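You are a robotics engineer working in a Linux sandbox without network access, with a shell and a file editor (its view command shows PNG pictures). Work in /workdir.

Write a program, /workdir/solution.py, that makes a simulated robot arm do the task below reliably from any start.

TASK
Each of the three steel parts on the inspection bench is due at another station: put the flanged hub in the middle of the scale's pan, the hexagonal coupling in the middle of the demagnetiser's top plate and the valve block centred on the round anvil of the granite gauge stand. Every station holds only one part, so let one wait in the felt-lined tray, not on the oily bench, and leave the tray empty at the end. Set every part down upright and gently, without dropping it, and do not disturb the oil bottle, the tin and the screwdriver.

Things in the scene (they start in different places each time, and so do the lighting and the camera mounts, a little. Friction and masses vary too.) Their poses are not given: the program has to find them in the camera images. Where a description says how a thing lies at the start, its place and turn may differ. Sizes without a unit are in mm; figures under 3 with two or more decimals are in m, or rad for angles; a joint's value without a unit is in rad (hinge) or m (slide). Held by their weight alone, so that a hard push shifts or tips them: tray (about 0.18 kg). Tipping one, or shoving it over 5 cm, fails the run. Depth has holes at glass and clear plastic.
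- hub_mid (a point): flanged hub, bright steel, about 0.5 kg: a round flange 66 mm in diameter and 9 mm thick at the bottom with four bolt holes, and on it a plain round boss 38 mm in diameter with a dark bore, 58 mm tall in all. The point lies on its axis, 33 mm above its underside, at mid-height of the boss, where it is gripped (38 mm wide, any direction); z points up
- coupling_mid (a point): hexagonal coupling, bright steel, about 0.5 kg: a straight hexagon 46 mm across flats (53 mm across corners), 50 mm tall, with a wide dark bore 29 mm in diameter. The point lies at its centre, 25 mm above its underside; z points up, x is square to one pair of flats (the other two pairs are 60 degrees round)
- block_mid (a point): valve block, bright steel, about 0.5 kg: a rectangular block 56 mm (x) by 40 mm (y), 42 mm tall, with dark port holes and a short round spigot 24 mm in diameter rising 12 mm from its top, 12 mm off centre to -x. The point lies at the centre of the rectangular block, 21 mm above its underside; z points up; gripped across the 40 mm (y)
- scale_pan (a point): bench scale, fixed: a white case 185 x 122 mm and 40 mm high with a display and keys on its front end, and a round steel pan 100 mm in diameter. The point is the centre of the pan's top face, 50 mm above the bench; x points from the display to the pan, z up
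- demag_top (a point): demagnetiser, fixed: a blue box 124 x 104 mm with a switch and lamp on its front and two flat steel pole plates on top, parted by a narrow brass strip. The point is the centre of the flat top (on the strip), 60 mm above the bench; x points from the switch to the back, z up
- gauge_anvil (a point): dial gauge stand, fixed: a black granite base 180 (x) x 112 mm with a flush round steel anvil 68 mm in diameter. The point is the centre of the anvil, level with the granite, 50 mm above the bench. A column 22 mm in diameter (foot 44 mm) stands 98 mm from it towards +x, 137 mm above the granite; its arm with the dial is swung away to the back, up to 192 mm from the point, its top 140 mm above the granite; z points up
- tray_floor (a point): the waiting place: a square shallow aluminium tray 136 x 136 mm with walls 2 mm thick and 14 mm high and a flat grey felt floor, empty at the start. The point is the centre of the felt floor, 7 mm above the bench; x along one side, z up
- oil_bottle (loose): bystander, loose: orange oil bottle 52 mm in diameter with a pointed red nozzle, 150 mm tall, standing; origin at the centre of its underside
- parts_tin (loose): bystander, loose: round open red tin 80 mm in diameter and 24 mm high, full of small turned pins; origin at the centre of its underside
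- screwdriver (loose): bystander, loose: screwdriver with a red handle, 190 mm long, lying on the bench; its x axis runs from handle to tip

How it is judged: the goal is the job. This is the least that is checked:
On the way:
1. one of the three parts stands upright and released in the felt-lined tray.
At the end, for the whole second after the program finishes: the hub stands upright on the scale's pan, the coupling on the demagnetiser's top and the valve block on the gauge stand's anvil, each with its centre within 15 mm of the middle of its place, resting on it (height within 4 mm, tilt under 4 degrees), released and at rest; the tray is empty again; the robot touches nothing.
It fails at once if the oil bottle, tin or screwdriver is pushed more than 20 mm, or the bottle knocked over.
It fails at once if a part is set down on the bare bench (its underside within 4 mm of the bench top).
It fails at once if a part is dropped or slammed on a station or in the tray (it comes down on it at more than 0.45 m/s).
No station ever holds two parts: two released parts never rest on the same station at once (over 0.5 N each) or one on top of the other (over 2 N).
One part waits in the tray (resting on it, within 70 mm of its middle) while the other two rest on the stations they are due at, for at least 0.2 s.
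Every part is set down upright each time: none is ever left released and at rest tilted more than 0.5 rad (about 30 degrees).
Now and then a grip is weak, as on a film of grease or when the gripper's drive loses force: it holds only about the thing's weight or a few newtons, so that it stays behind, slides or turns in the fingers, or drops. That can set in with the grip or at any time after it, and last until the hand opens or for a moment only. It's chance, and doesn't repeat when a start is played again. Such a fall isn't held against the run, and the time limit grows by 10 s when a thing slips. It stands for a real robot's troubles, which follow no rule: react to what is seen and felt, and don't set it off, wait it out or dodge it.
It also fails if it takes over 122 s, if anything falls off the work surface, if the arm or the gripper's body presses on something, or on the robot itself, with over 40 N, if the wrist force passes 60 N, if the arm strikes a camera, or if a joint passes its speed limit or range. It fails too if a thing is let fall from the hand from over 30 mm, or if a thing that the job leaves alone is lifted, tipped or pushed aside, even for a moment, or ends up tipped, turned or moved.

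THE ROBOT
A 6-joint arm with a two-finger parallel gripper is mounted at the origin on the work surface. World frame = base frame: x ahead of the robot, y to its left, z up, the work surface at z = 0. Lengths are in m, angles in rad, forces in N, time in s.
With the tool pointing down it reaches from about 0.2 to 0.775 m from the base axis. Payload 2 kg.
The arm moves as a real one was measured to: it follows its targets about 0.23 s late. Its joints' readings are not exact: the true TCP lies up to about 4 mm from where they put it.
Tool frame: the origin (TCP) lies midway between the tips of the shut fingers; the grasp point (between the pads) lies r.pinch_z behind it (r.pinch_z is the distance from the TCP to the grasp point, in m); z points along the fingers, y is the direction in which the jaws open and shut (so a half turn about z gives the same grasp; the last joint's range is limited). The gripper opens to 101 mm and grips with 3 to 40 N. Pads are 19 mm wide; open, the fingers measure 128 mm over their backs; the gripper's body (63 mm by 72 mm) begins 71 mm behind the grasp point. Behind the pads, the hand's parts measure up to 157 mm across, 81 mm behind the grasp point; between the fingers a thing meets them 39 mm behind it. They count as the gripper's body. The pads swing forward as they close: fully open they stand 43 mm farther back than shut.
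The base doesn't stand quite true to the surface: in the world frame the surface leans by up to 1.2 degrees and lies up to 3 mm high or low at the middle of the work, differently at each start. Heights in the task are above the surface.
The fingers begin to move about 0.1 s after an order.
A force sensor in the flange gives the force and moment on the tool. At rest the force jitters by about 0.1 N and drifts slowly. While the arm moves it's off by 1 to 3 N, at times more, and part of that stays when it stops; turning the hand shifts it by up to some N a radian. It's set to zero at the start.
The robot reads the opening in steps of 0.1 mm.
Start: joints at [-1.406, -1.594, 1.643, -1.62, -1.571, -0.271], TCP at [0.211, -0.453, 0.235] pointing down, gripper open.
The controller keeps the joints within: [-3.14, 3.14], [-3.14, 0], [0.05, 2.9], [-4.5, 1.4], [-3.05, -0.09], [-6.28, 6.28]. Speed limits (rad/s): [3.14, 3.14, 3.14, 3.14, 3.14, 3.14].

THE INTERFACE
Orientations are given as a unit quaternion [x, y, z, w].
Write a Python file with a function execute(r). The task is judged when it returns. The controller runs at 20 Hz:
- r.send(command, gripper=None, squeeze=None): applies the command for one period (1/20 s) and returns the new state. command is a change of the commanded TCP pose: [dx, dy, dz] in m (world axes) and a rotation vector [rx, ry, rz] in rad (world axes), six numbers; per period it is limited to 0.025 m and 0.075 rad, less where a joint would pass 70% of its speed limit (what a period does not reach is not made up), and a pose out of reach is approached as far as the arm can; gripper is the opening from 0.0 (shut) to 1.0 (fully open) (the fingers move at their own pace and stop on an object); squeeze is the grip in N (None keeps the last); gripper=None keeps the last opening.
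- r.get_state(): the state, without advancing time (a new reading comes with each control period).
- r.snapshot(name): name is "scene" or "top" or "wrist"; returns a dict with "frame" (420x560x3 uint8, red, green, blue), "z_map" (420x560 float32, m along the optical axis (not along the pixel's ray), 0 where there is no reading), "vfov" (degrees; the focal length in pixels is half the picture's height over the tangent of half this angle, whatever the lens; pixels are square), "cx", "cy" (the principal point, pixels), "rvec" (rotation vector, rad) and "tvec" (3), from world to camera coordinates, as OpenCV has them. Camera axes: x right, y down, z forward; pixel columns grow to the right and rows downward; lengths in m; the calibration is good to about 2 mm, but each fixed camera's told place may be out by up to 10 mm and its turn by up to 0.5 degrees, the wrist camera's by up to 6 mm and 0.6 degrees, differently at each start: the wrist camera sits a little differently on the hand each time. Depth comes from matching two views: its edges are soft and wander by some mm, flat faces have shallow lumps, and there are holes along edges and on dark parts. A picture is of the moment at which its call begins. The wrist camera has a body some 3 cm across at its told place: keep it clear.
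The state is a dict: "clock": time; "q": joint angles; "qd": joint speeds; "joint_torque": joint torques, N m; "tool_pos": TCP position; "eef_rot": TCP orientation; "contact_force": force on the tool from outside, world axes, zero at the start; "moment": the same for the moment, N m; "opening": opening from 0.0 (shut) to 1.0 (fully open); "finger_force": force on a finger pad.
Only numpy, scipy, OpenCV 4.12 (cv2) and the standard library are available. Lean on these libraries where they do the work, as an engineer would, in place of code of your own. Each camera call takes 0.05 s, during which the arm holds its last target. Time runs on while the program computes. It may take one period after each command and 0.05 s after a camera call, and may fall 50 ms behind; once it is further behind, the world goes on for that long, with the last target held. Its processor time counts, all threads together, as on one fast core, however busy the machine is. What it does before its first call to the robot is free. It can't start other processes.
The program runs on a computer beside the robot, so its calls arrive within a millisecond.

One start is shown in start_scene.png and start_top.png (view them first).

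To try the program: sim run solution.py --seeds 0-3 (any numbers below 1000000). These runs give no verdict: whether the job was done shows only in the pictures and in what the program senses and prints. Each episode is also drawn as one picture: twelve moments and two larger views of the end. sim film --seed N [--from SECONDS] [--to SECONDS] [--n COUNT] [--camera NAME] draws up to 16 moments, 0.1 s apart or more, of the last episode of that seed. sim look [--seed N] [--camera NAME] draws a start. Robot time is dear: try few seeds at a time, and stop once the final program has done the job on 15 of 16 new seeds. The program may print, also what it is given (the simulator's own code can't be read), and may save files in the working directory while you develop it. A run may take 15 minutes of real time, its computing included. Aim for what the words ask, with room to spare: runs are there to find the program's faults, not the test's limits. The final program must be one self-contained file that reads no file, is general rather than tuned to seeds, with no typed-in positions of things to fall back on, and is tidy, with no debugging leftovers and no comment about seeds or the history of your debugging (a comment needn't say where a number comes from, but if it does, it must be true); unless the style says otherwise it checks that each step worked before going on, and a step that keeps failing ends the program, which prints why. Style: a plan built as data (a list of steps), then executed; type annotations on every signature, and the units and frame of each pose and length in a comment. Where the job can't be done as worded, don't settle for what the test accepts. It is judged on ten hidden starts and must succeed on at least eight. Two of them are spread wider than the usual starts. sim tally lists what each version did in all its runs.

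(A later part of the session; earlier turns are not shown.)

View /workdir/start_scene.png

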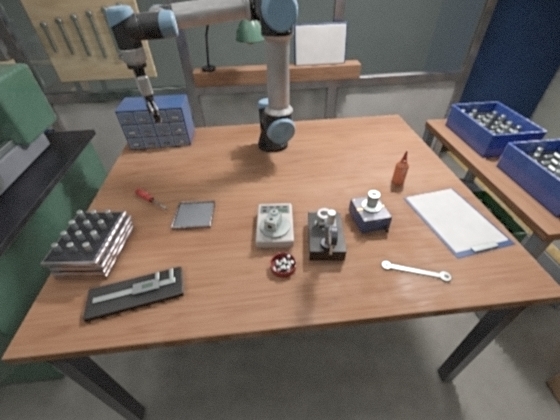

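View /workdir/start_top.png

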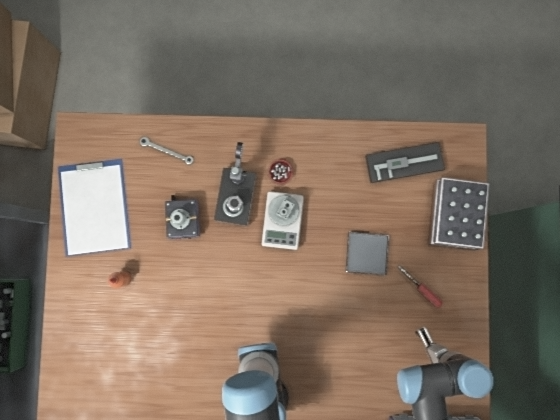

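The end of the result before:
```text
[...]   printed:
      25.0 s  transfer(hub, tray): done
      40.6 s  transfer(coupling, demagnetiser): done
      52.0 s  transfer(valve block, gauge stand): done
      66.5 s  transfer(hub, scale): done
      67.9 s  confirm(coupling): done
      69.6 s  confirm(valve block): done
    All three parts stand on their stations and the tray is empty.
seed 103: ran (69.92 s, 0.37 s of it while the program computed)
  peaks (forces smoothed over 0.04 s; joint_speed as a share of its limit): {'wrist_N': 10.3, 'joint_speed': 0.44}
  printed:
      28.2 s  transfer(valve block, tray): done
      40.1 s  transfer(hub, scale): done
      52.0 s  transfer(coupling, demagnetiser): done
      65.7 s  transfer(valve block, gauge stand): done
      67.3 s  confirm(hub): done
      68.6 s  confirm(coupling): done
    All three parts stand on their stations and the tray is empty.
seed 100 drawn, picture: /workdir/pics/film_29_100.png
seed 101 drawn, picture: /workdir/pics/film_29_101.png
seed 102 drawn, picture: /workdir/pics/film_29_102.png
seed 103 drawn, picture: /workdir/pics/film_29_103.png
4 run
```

```bash
cd /workdir; sim run solution.py --seeds 104-107 | tee v104.txt | grep -v -e ': done' -e drawn -e printed; cat > mont.py <<'E'
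import cv2,glob,sys,numpy as np
T=[]
for s in range(int(sys.argv[1]),int(sys.argv[2])+1):
    im=cv2.imread(sorted(glob.glob(f'pics/film_*_{s}.png'))[-1]);t=cv2.resize(im[790:1060,650:1130],None,fx=1.9,fy=1.9,interpolation=cv2.INTER_CUBIC);cv2.putText(t,str(s),(5,25),0,.9,(0,255,255),2);T.append(t)
cv2.imwrite('m.png',np.vstack([np.hstack(T[i:i+2]) for i in range(0,len(T),2)]))
E
python3 mont.py 100 107
```

View /workdir/m.png

```text
seed 104: ran (70.98 s, 0.33 s of it while the program computed)
  peaks (forces smoothed over 0.04 s; joint_speed as a share of its limit): {'wrist_N': 9.04, 'joint_speed': 0.49}
    All three parts stand on their stations and the tray is empty.
seed 105: ran (71.26 s, 0.26 s of it while the program computed)
  peaks (forces smoothed over 0.04 s; joint_speed as a share of its limit): {'wrist_N': 11.78, 'joint_speed': 0.41}
    All three parts stand on their stations and the tray is empty.
seed 106: ran (71.59 s, 0.34 s of it while the program computed)
  peaks (forces smoothed over 0.04 s; joint_speed as a share of its limit): {'wrist_N': 8.54, 'joint_speed': 0.47}
    All three parts stand on their stations and the tray is empty.
seed 107: ran (73.66 s, 0.36 s of it while the program computed)
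  peaks (forces smoothed over 0.04 s; joint_speed as a share of its limit): {'wrist_N': 8.37, 'joint_speed': 0.44}
    All three parts stand on their stations and the tray is empty.
4 run
```

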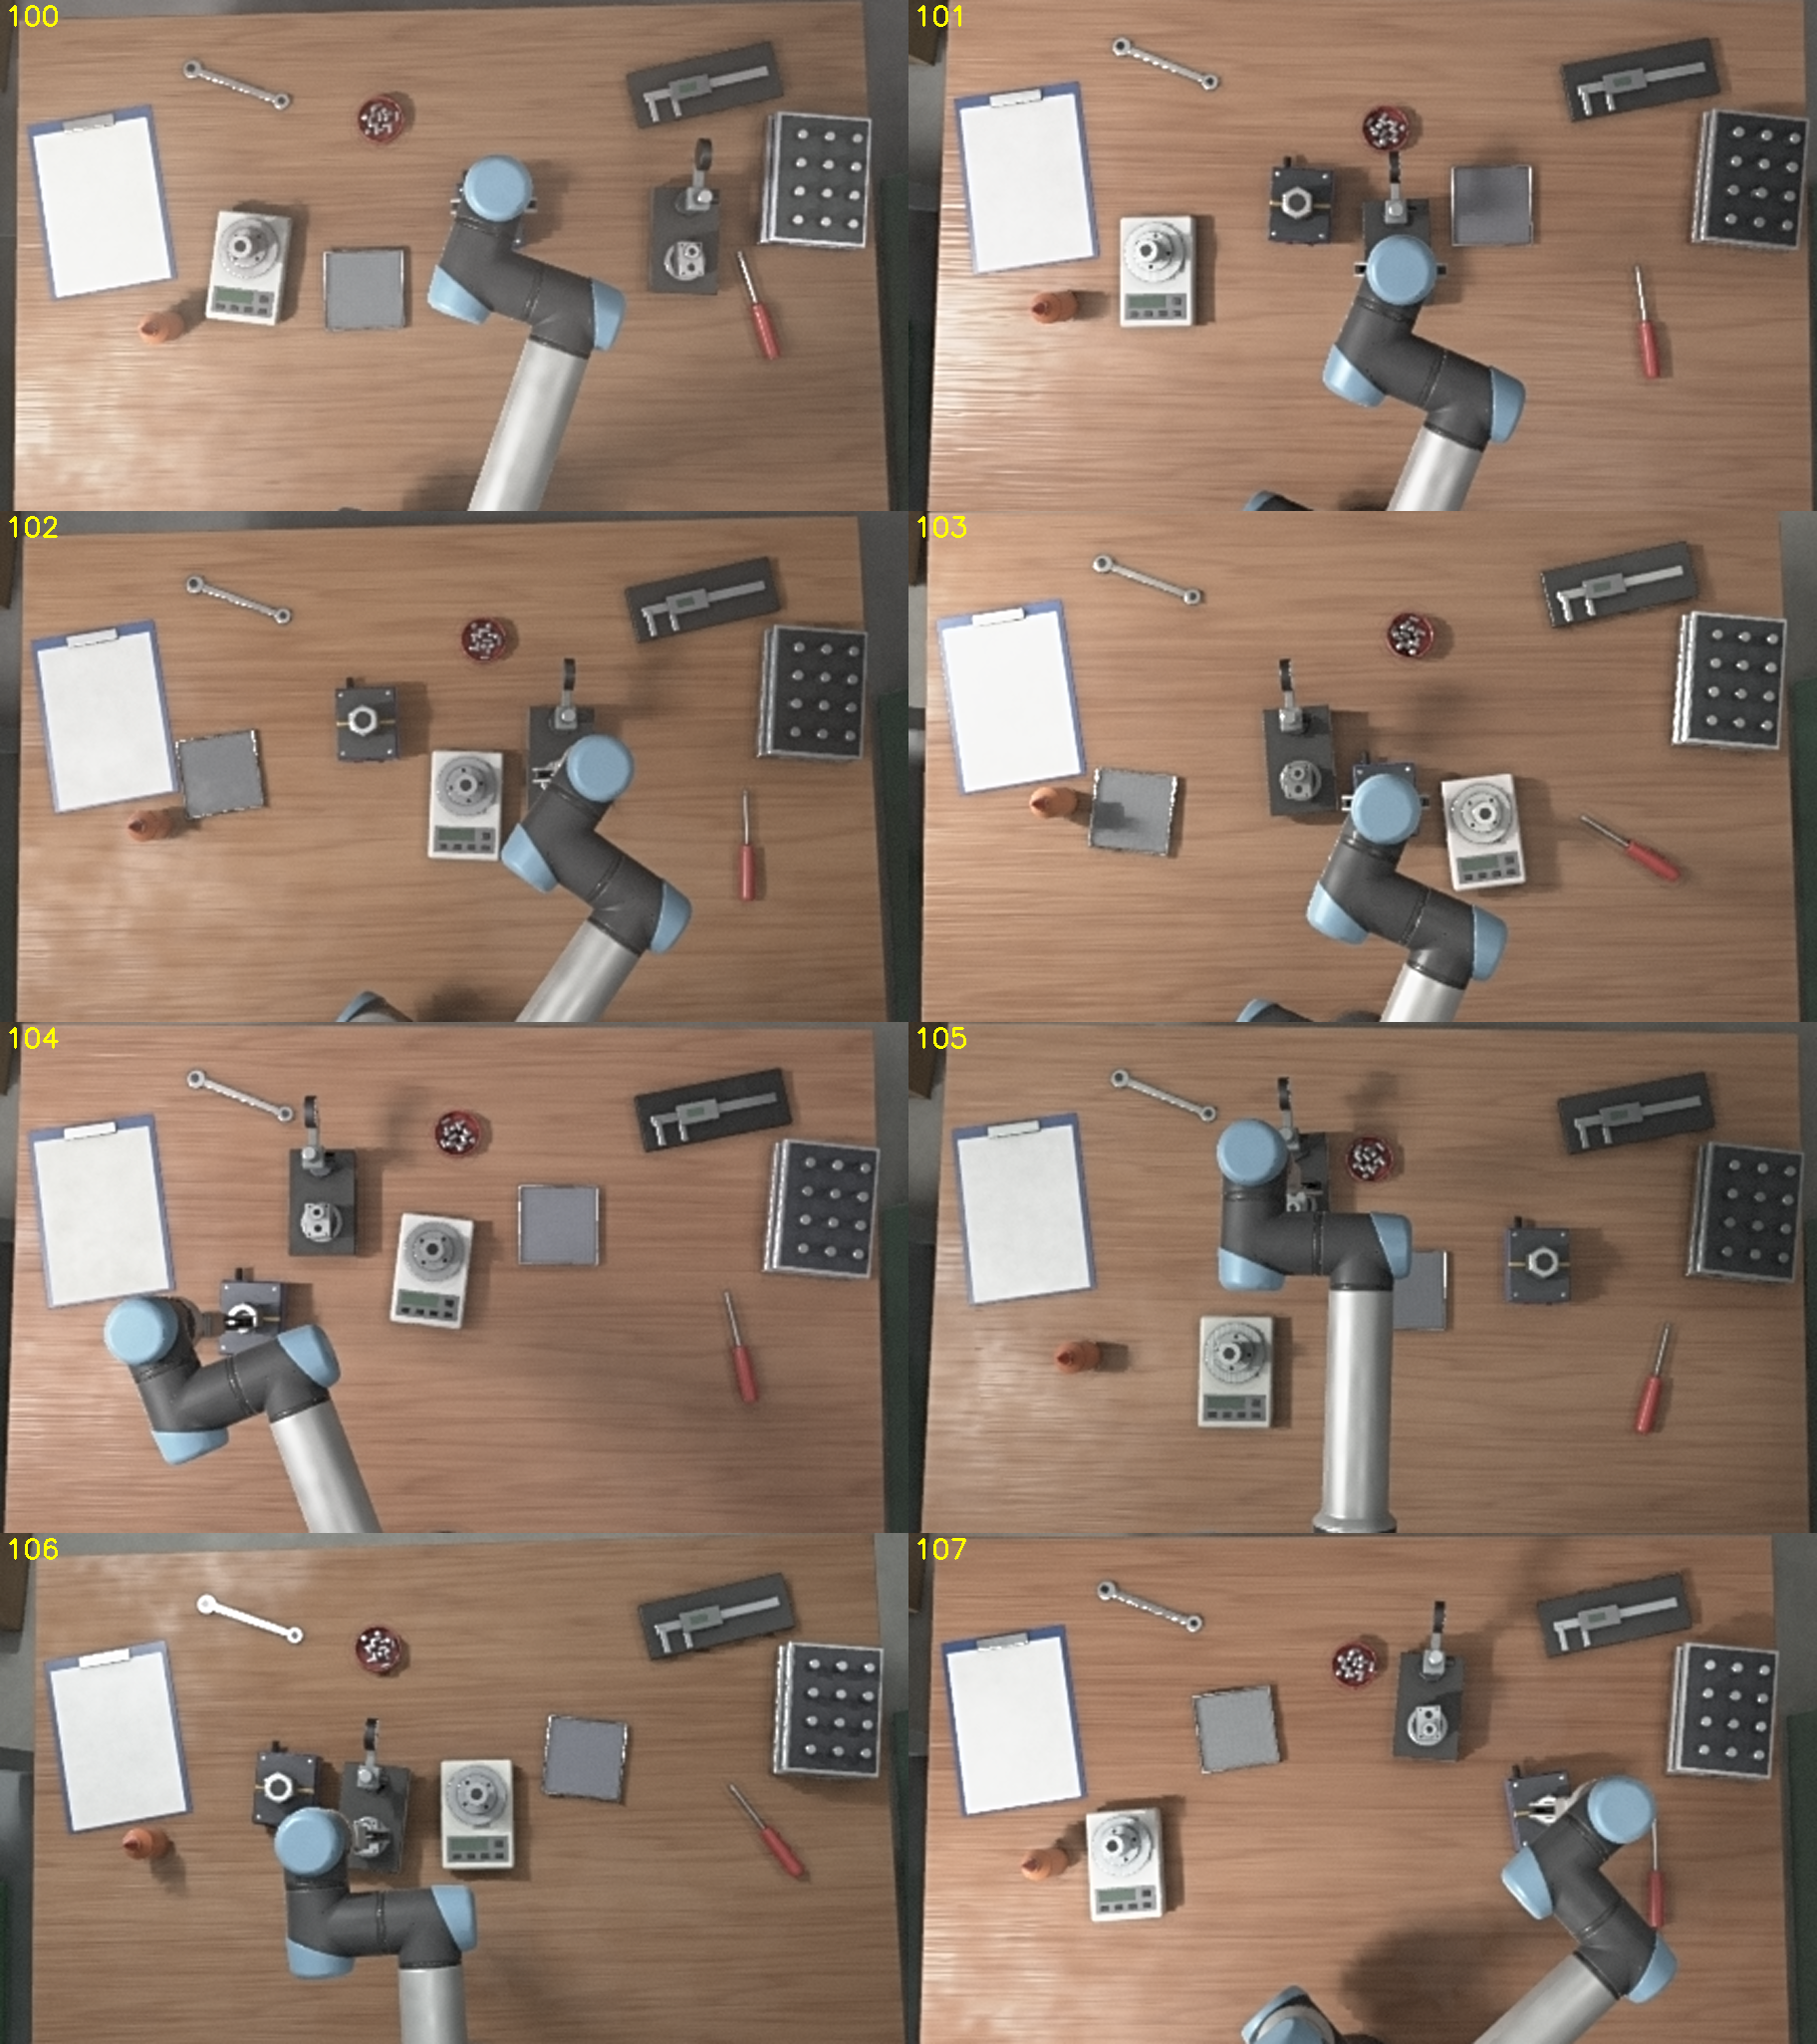

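```bash
cd /workdir; for s in 108-111 112-115; do sim run solution.py --seeds $s | tee v$s.txt | grep -v -e ': done' -e drawn -e printed; done; python3 mont.py 108 115; md5sum solution.py
```

View /workdir/m.png

```text
seed 108: ran (74.17 s, 0.32 s of it while the program computed)
  peaks (forces smoothed over 0.04 s; joint_speed as a share of its limit): {'wrist_N': 10.16, 'joint_speed': 0.44}
    All three parts stand on their stations and the tray is empty.
seed 109: ran (91.48 s, 0.28 s of it while the program computed)
  peaks (forces smoothed over 0.04 s; joint_speed as a share of its limit): {'wrist_N': 7.29, 'joint_speed': 0.46}
      36.1 s  transfer(hub, scale), attempt 1: the hub slipped as it was lifted
      55.3 s  transfer(coupling, demagnetiser), attempt 1: the coupling slipped as it was lifted
    All three parts stand on their stations and the tray is empty.
seed 110: ran (77.83 s, 0.38 s of it while the program computed)
  peaks (forces smoothed over 0.04 s; joint_speed as a share of its limit): {'wrist_N': 7.79, 'joint_speed': 0.54}
    All three parts stand on their stations and the tray is empty.
seed 111: ran (72.12 s, 0.32 s of it while the program computed)
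  peaks (forces smoothed over 0.04 s; joint_speed as a share of its limit): {'wrist_N': 14.95, 'joint_speed': 0.5}
    All three parts stand on their stations and the tray is empty.
4 run
seed 112: ran (72.56 s, 0.36 s of it while the program computed)
  peaks (forces smoothed over 0.04 s; joint_speed as a share of its limit): {'wrist_N': 8.4, 'joint_speed': 0.42}
    All three parts stand on their stations and the tray is empty.
seed 113: ran (77.99 s, 0.39 s of it while the program computed)
  peaks (forces smoothed over 0.04 s; joint_speed as a share of its limit): {'wrist_N': 9.92, 'joint_speed': 0.41}
      17.4 s  transfer(hub, tray), attempt 1: the hub slipped as it was lifted
    All three parts stand on their stations and the tray is empty.
seed 114: ran (74.58 s, 0.23 s of it while the program computed)
  peaks (forces smoothed over 0.04 s; joint_speed as a share of its limit): {'wrist_N': 11.35, 'joint_speed': 0.41}
    All three parts stand on their stations and the tray is empty.
seed 115: ran (74.3 s, 0.25 s of it while the program computed)
  peaks (forces smoothed over 0.04 s; joint_speed as a share of its limit): {'wrist_N': 10.84, 'joint_speed': 0.43}
    All three parts stand on their stations and the tray is empty.
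4 run
9e70365531c1dff045c497d4f426ce76  solution.py
```

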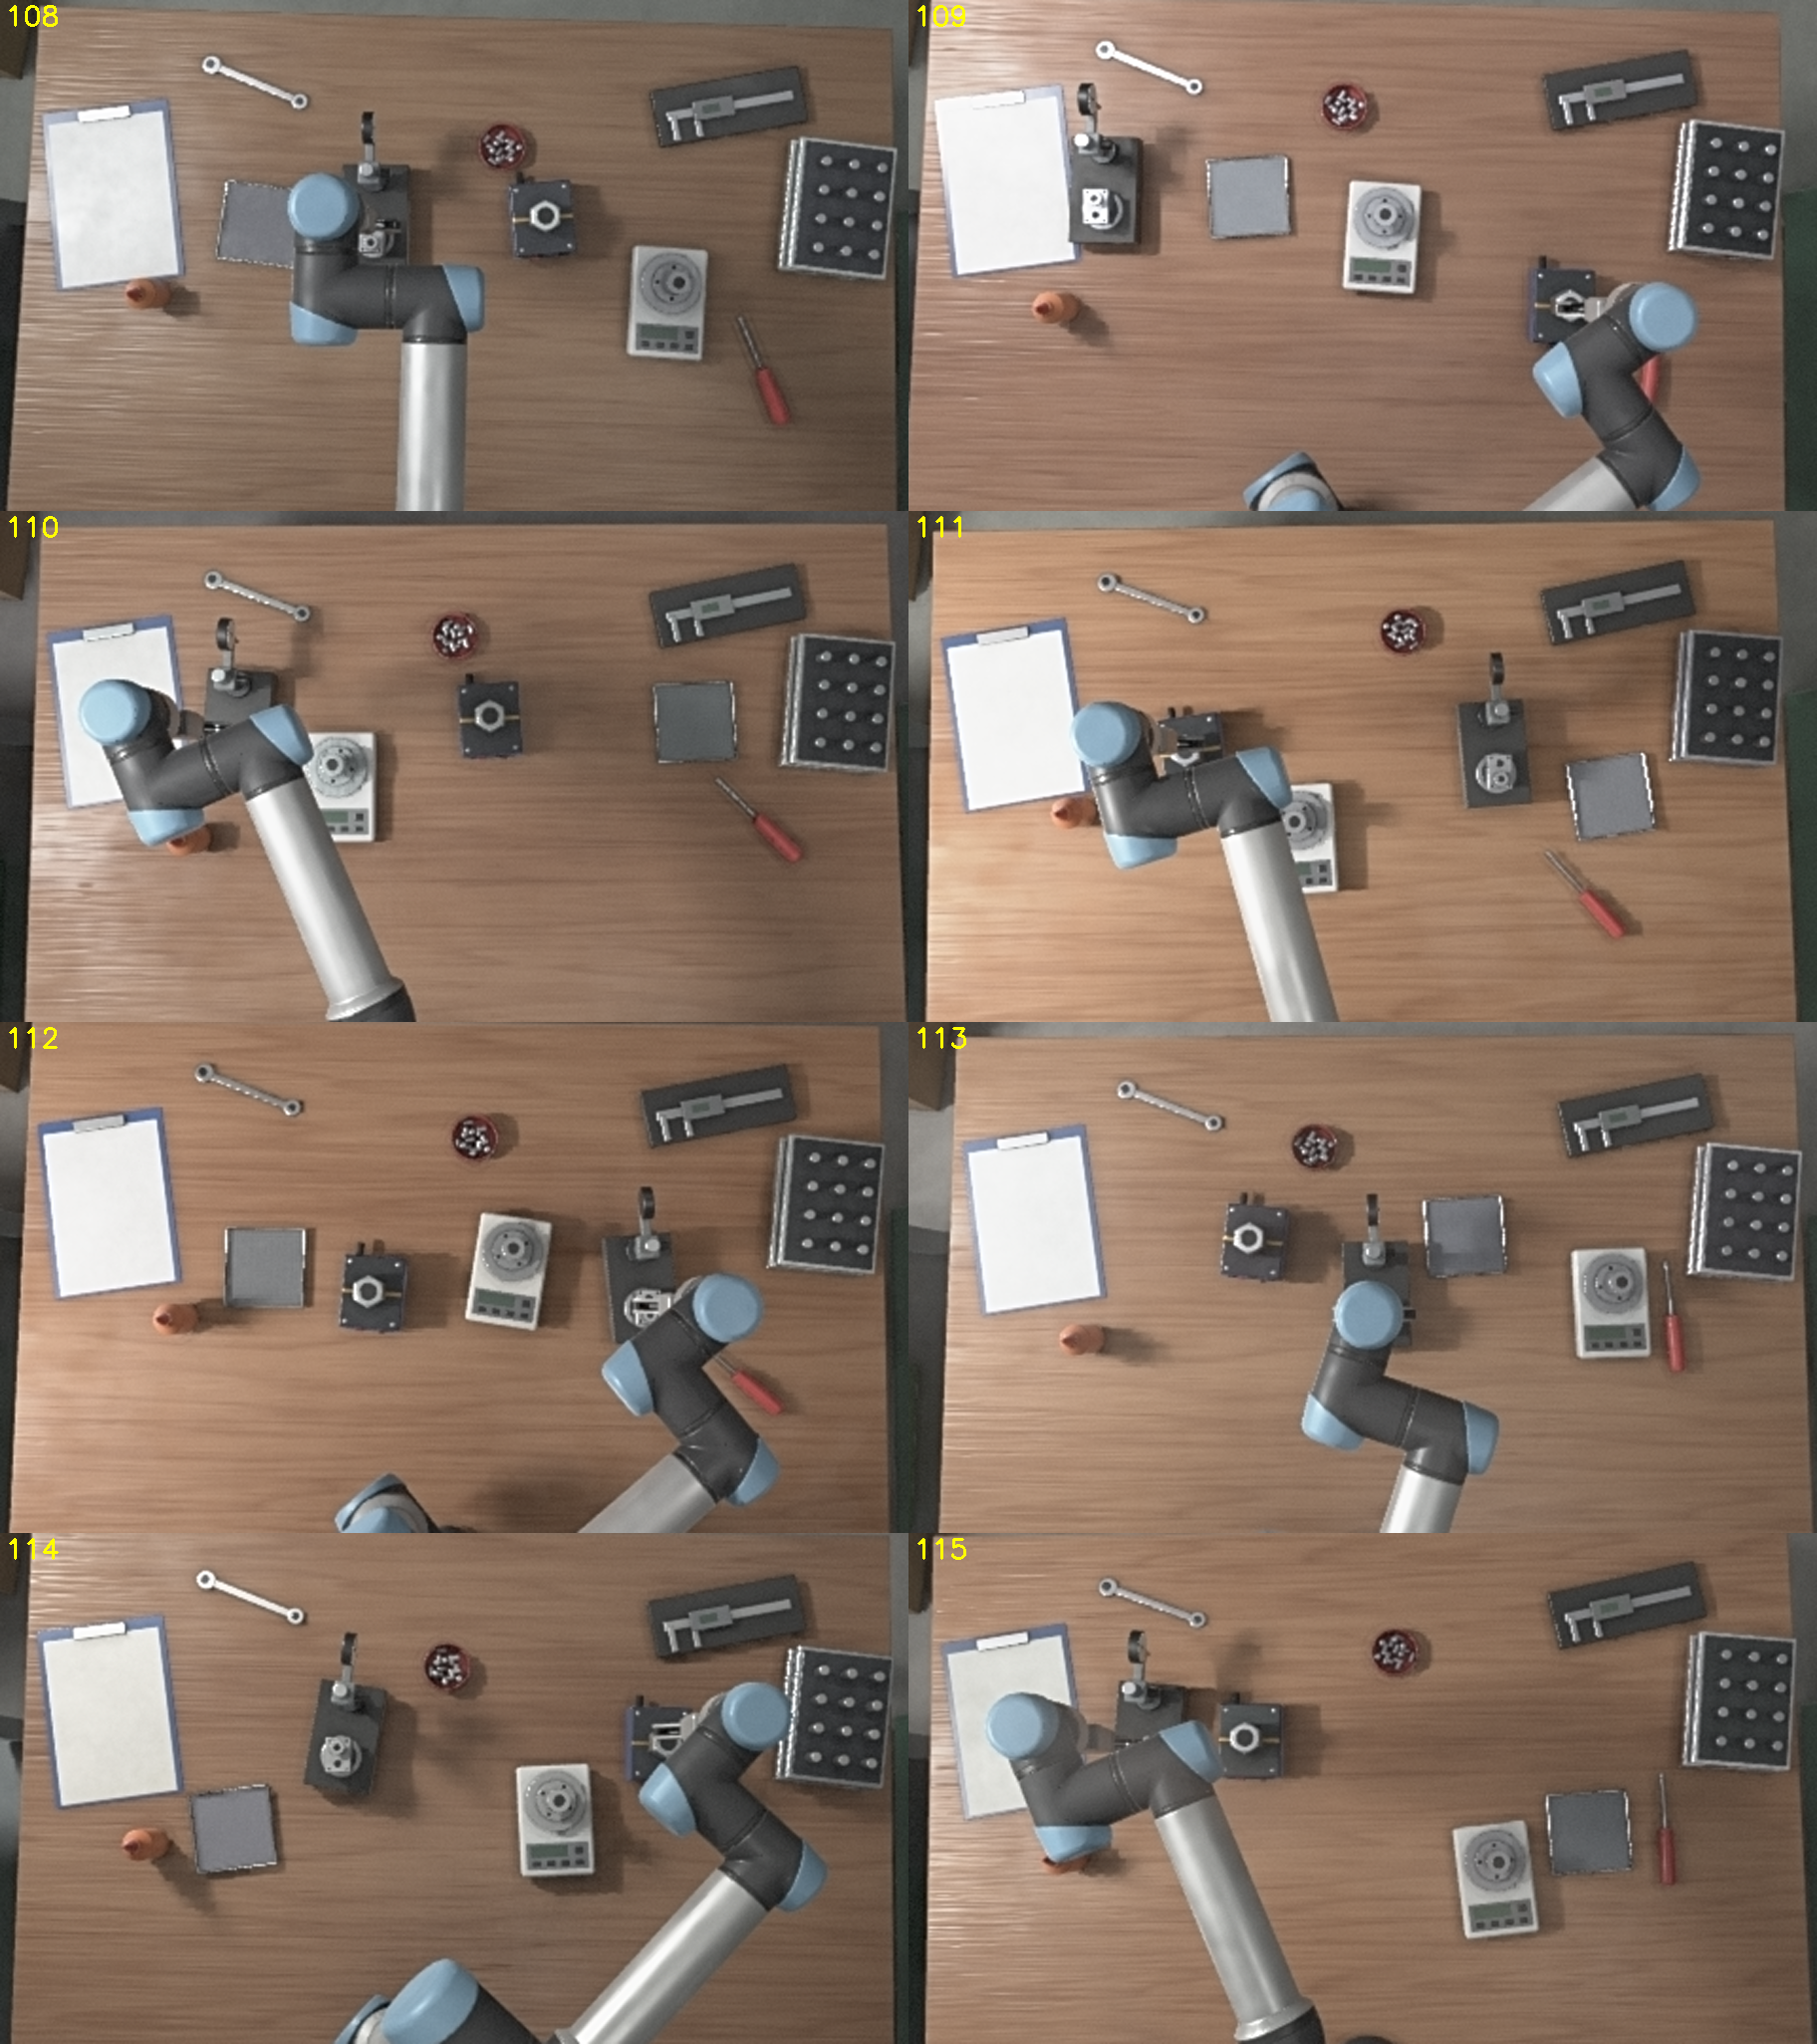

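```bash
cd /workdir; python3 - <<'E'
import cv2,glob,subprocess,numpy as np
W=[];D=[]
for s in range(100,116):
    im=cv2.imread(sorted(glob.glob(f'pics/film_*_{s}.png'))[-1])
    W.append(im[745:975,190:420])
    p=subprocess.run(['sim','look','--seed',str(s),'--camera','top'],capture_output=True,text=True).stdout.split()[-1]
    a=cv2.resize(cv2.imread(p),(600,450));d=cv2.absdiff(cv2.GaussianBlur(a,(3,3),0),cv2.GaussianBlur(im[675:1125,600:1200],(3,3),0))
    D.append(cv2.convertScaleAbs(d,alpha=3)[130:360,70:530])
cv2.imwrite('m.png',np.vstack([np.hstack(W[:8]),np.hstack(W[8:])]+[np.hstack(D[i:i+4]) for i in range(0,16,4)]))
E
sim tally; grep -n -i -E "seed|open\(|pickle|debug" solution.py
```

View /workdir/m.png

```text
version 1, probe0.py: 1 runs, on seeds 0; peak wrist force 0 N, highest fall 0 mm, largest shift of a thing to be left alone 0 mm
version 2, probe1.py: 1 runs, on seeds 0; peak wrist force 1 N, highest fall 0 mm, largest shift of a thing to be left alone 0 mm
version 3, probe0.py: 8 runs, on seeds 1-8; peak wrist force 0 N, highest fall 0 mm, largest shift of a thing to be left alone 0 mm
version 4, dev.py: 1 runs, on seeds 0; peak wrist force 19 N, highest fall 0 mm, largest shift of a thing to be left alone 0 mm
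version 5, dev.py: 6 runs, on seeds 1-6; peak wrist force 13 N, highest fall 0 mm, largest shift of a thing to be left alone 0 mm
version 6, dev.py: 1 runs, on seeds 3; peak wrist force 12 N, highest fall 0 mm, largest shift of a thing to be left alone 0 mm
version 7, dev.py: 1 runs, on seeds 3; peak wrist force 8 N, highest fall 54 mm, largest shift of a thing to be left alone 0 mm
version 8, dev.py: 2 runs, on seeds 2-3; peak wrist force 70 N, highest fall 0 mm, largest shift of a thing to be left alone 0 mm
version 9, dev.py: 2 runs, on seeds 0-1; peak wrist force 12 N, highest fall 14 mm, largest shift of a thing to be left alone 0 mm
version 10, dev.py: 2 runs, on seeds 7-8; peak wrist force 9 N, highest fall 7 mm, largest shift of a thing to be left alone 0 mm
version 11, solution.py as it stands: 16 runs, on seeds 100-115; peak wrist force 15 N, highest fall 0 mm, largest shift of a thing to be left alone 0 mm
287:    def level_face(self, height: float, seeds: Array) -> Array:
288:        """World points (m) of the connected face at `height` (m) that covers most `seeds` pixels."""
291:        hits = labels[seeds & (labels > 0)]
```

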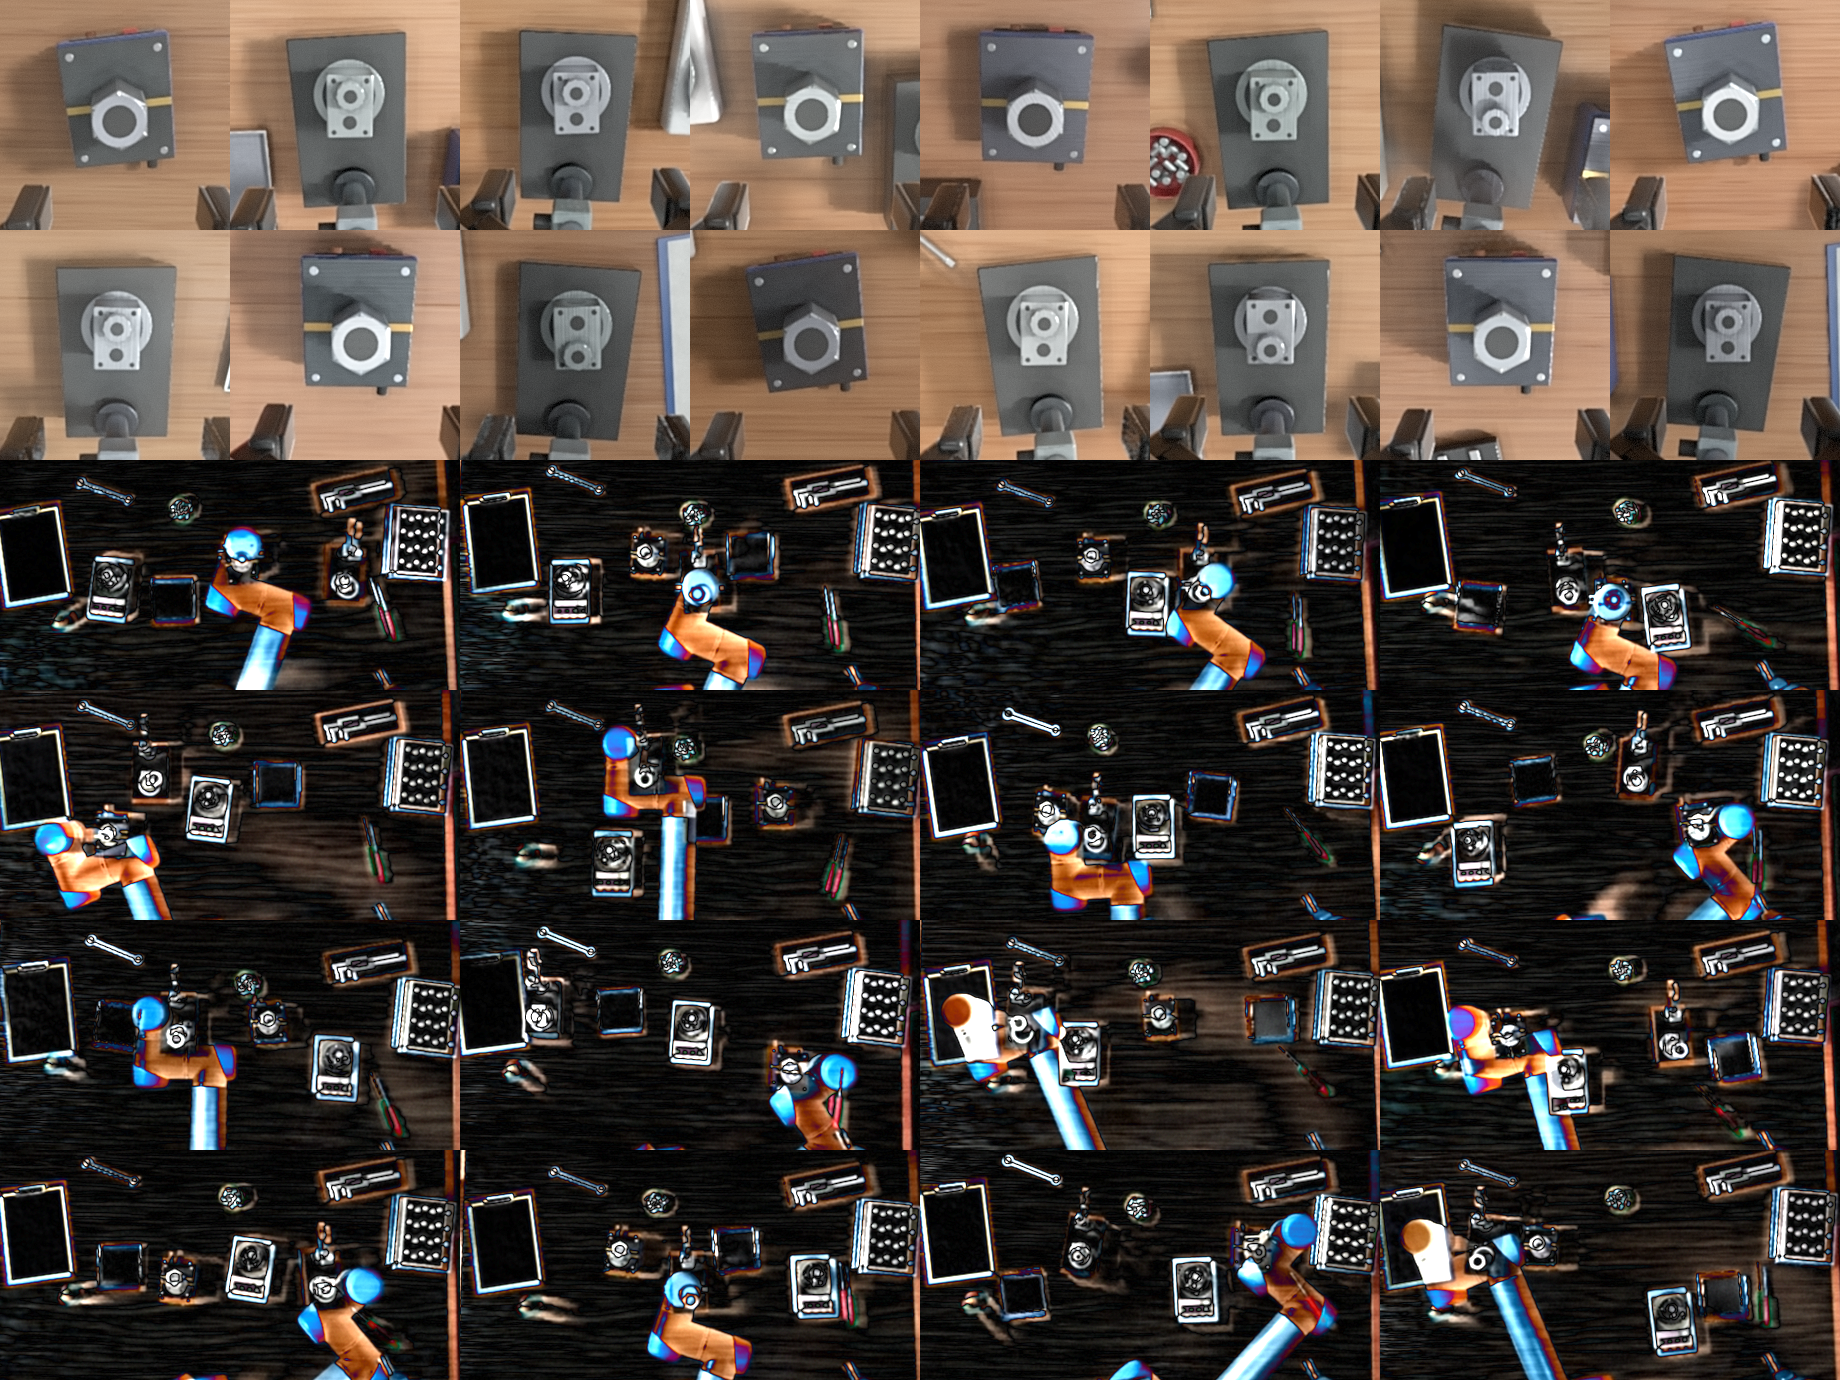

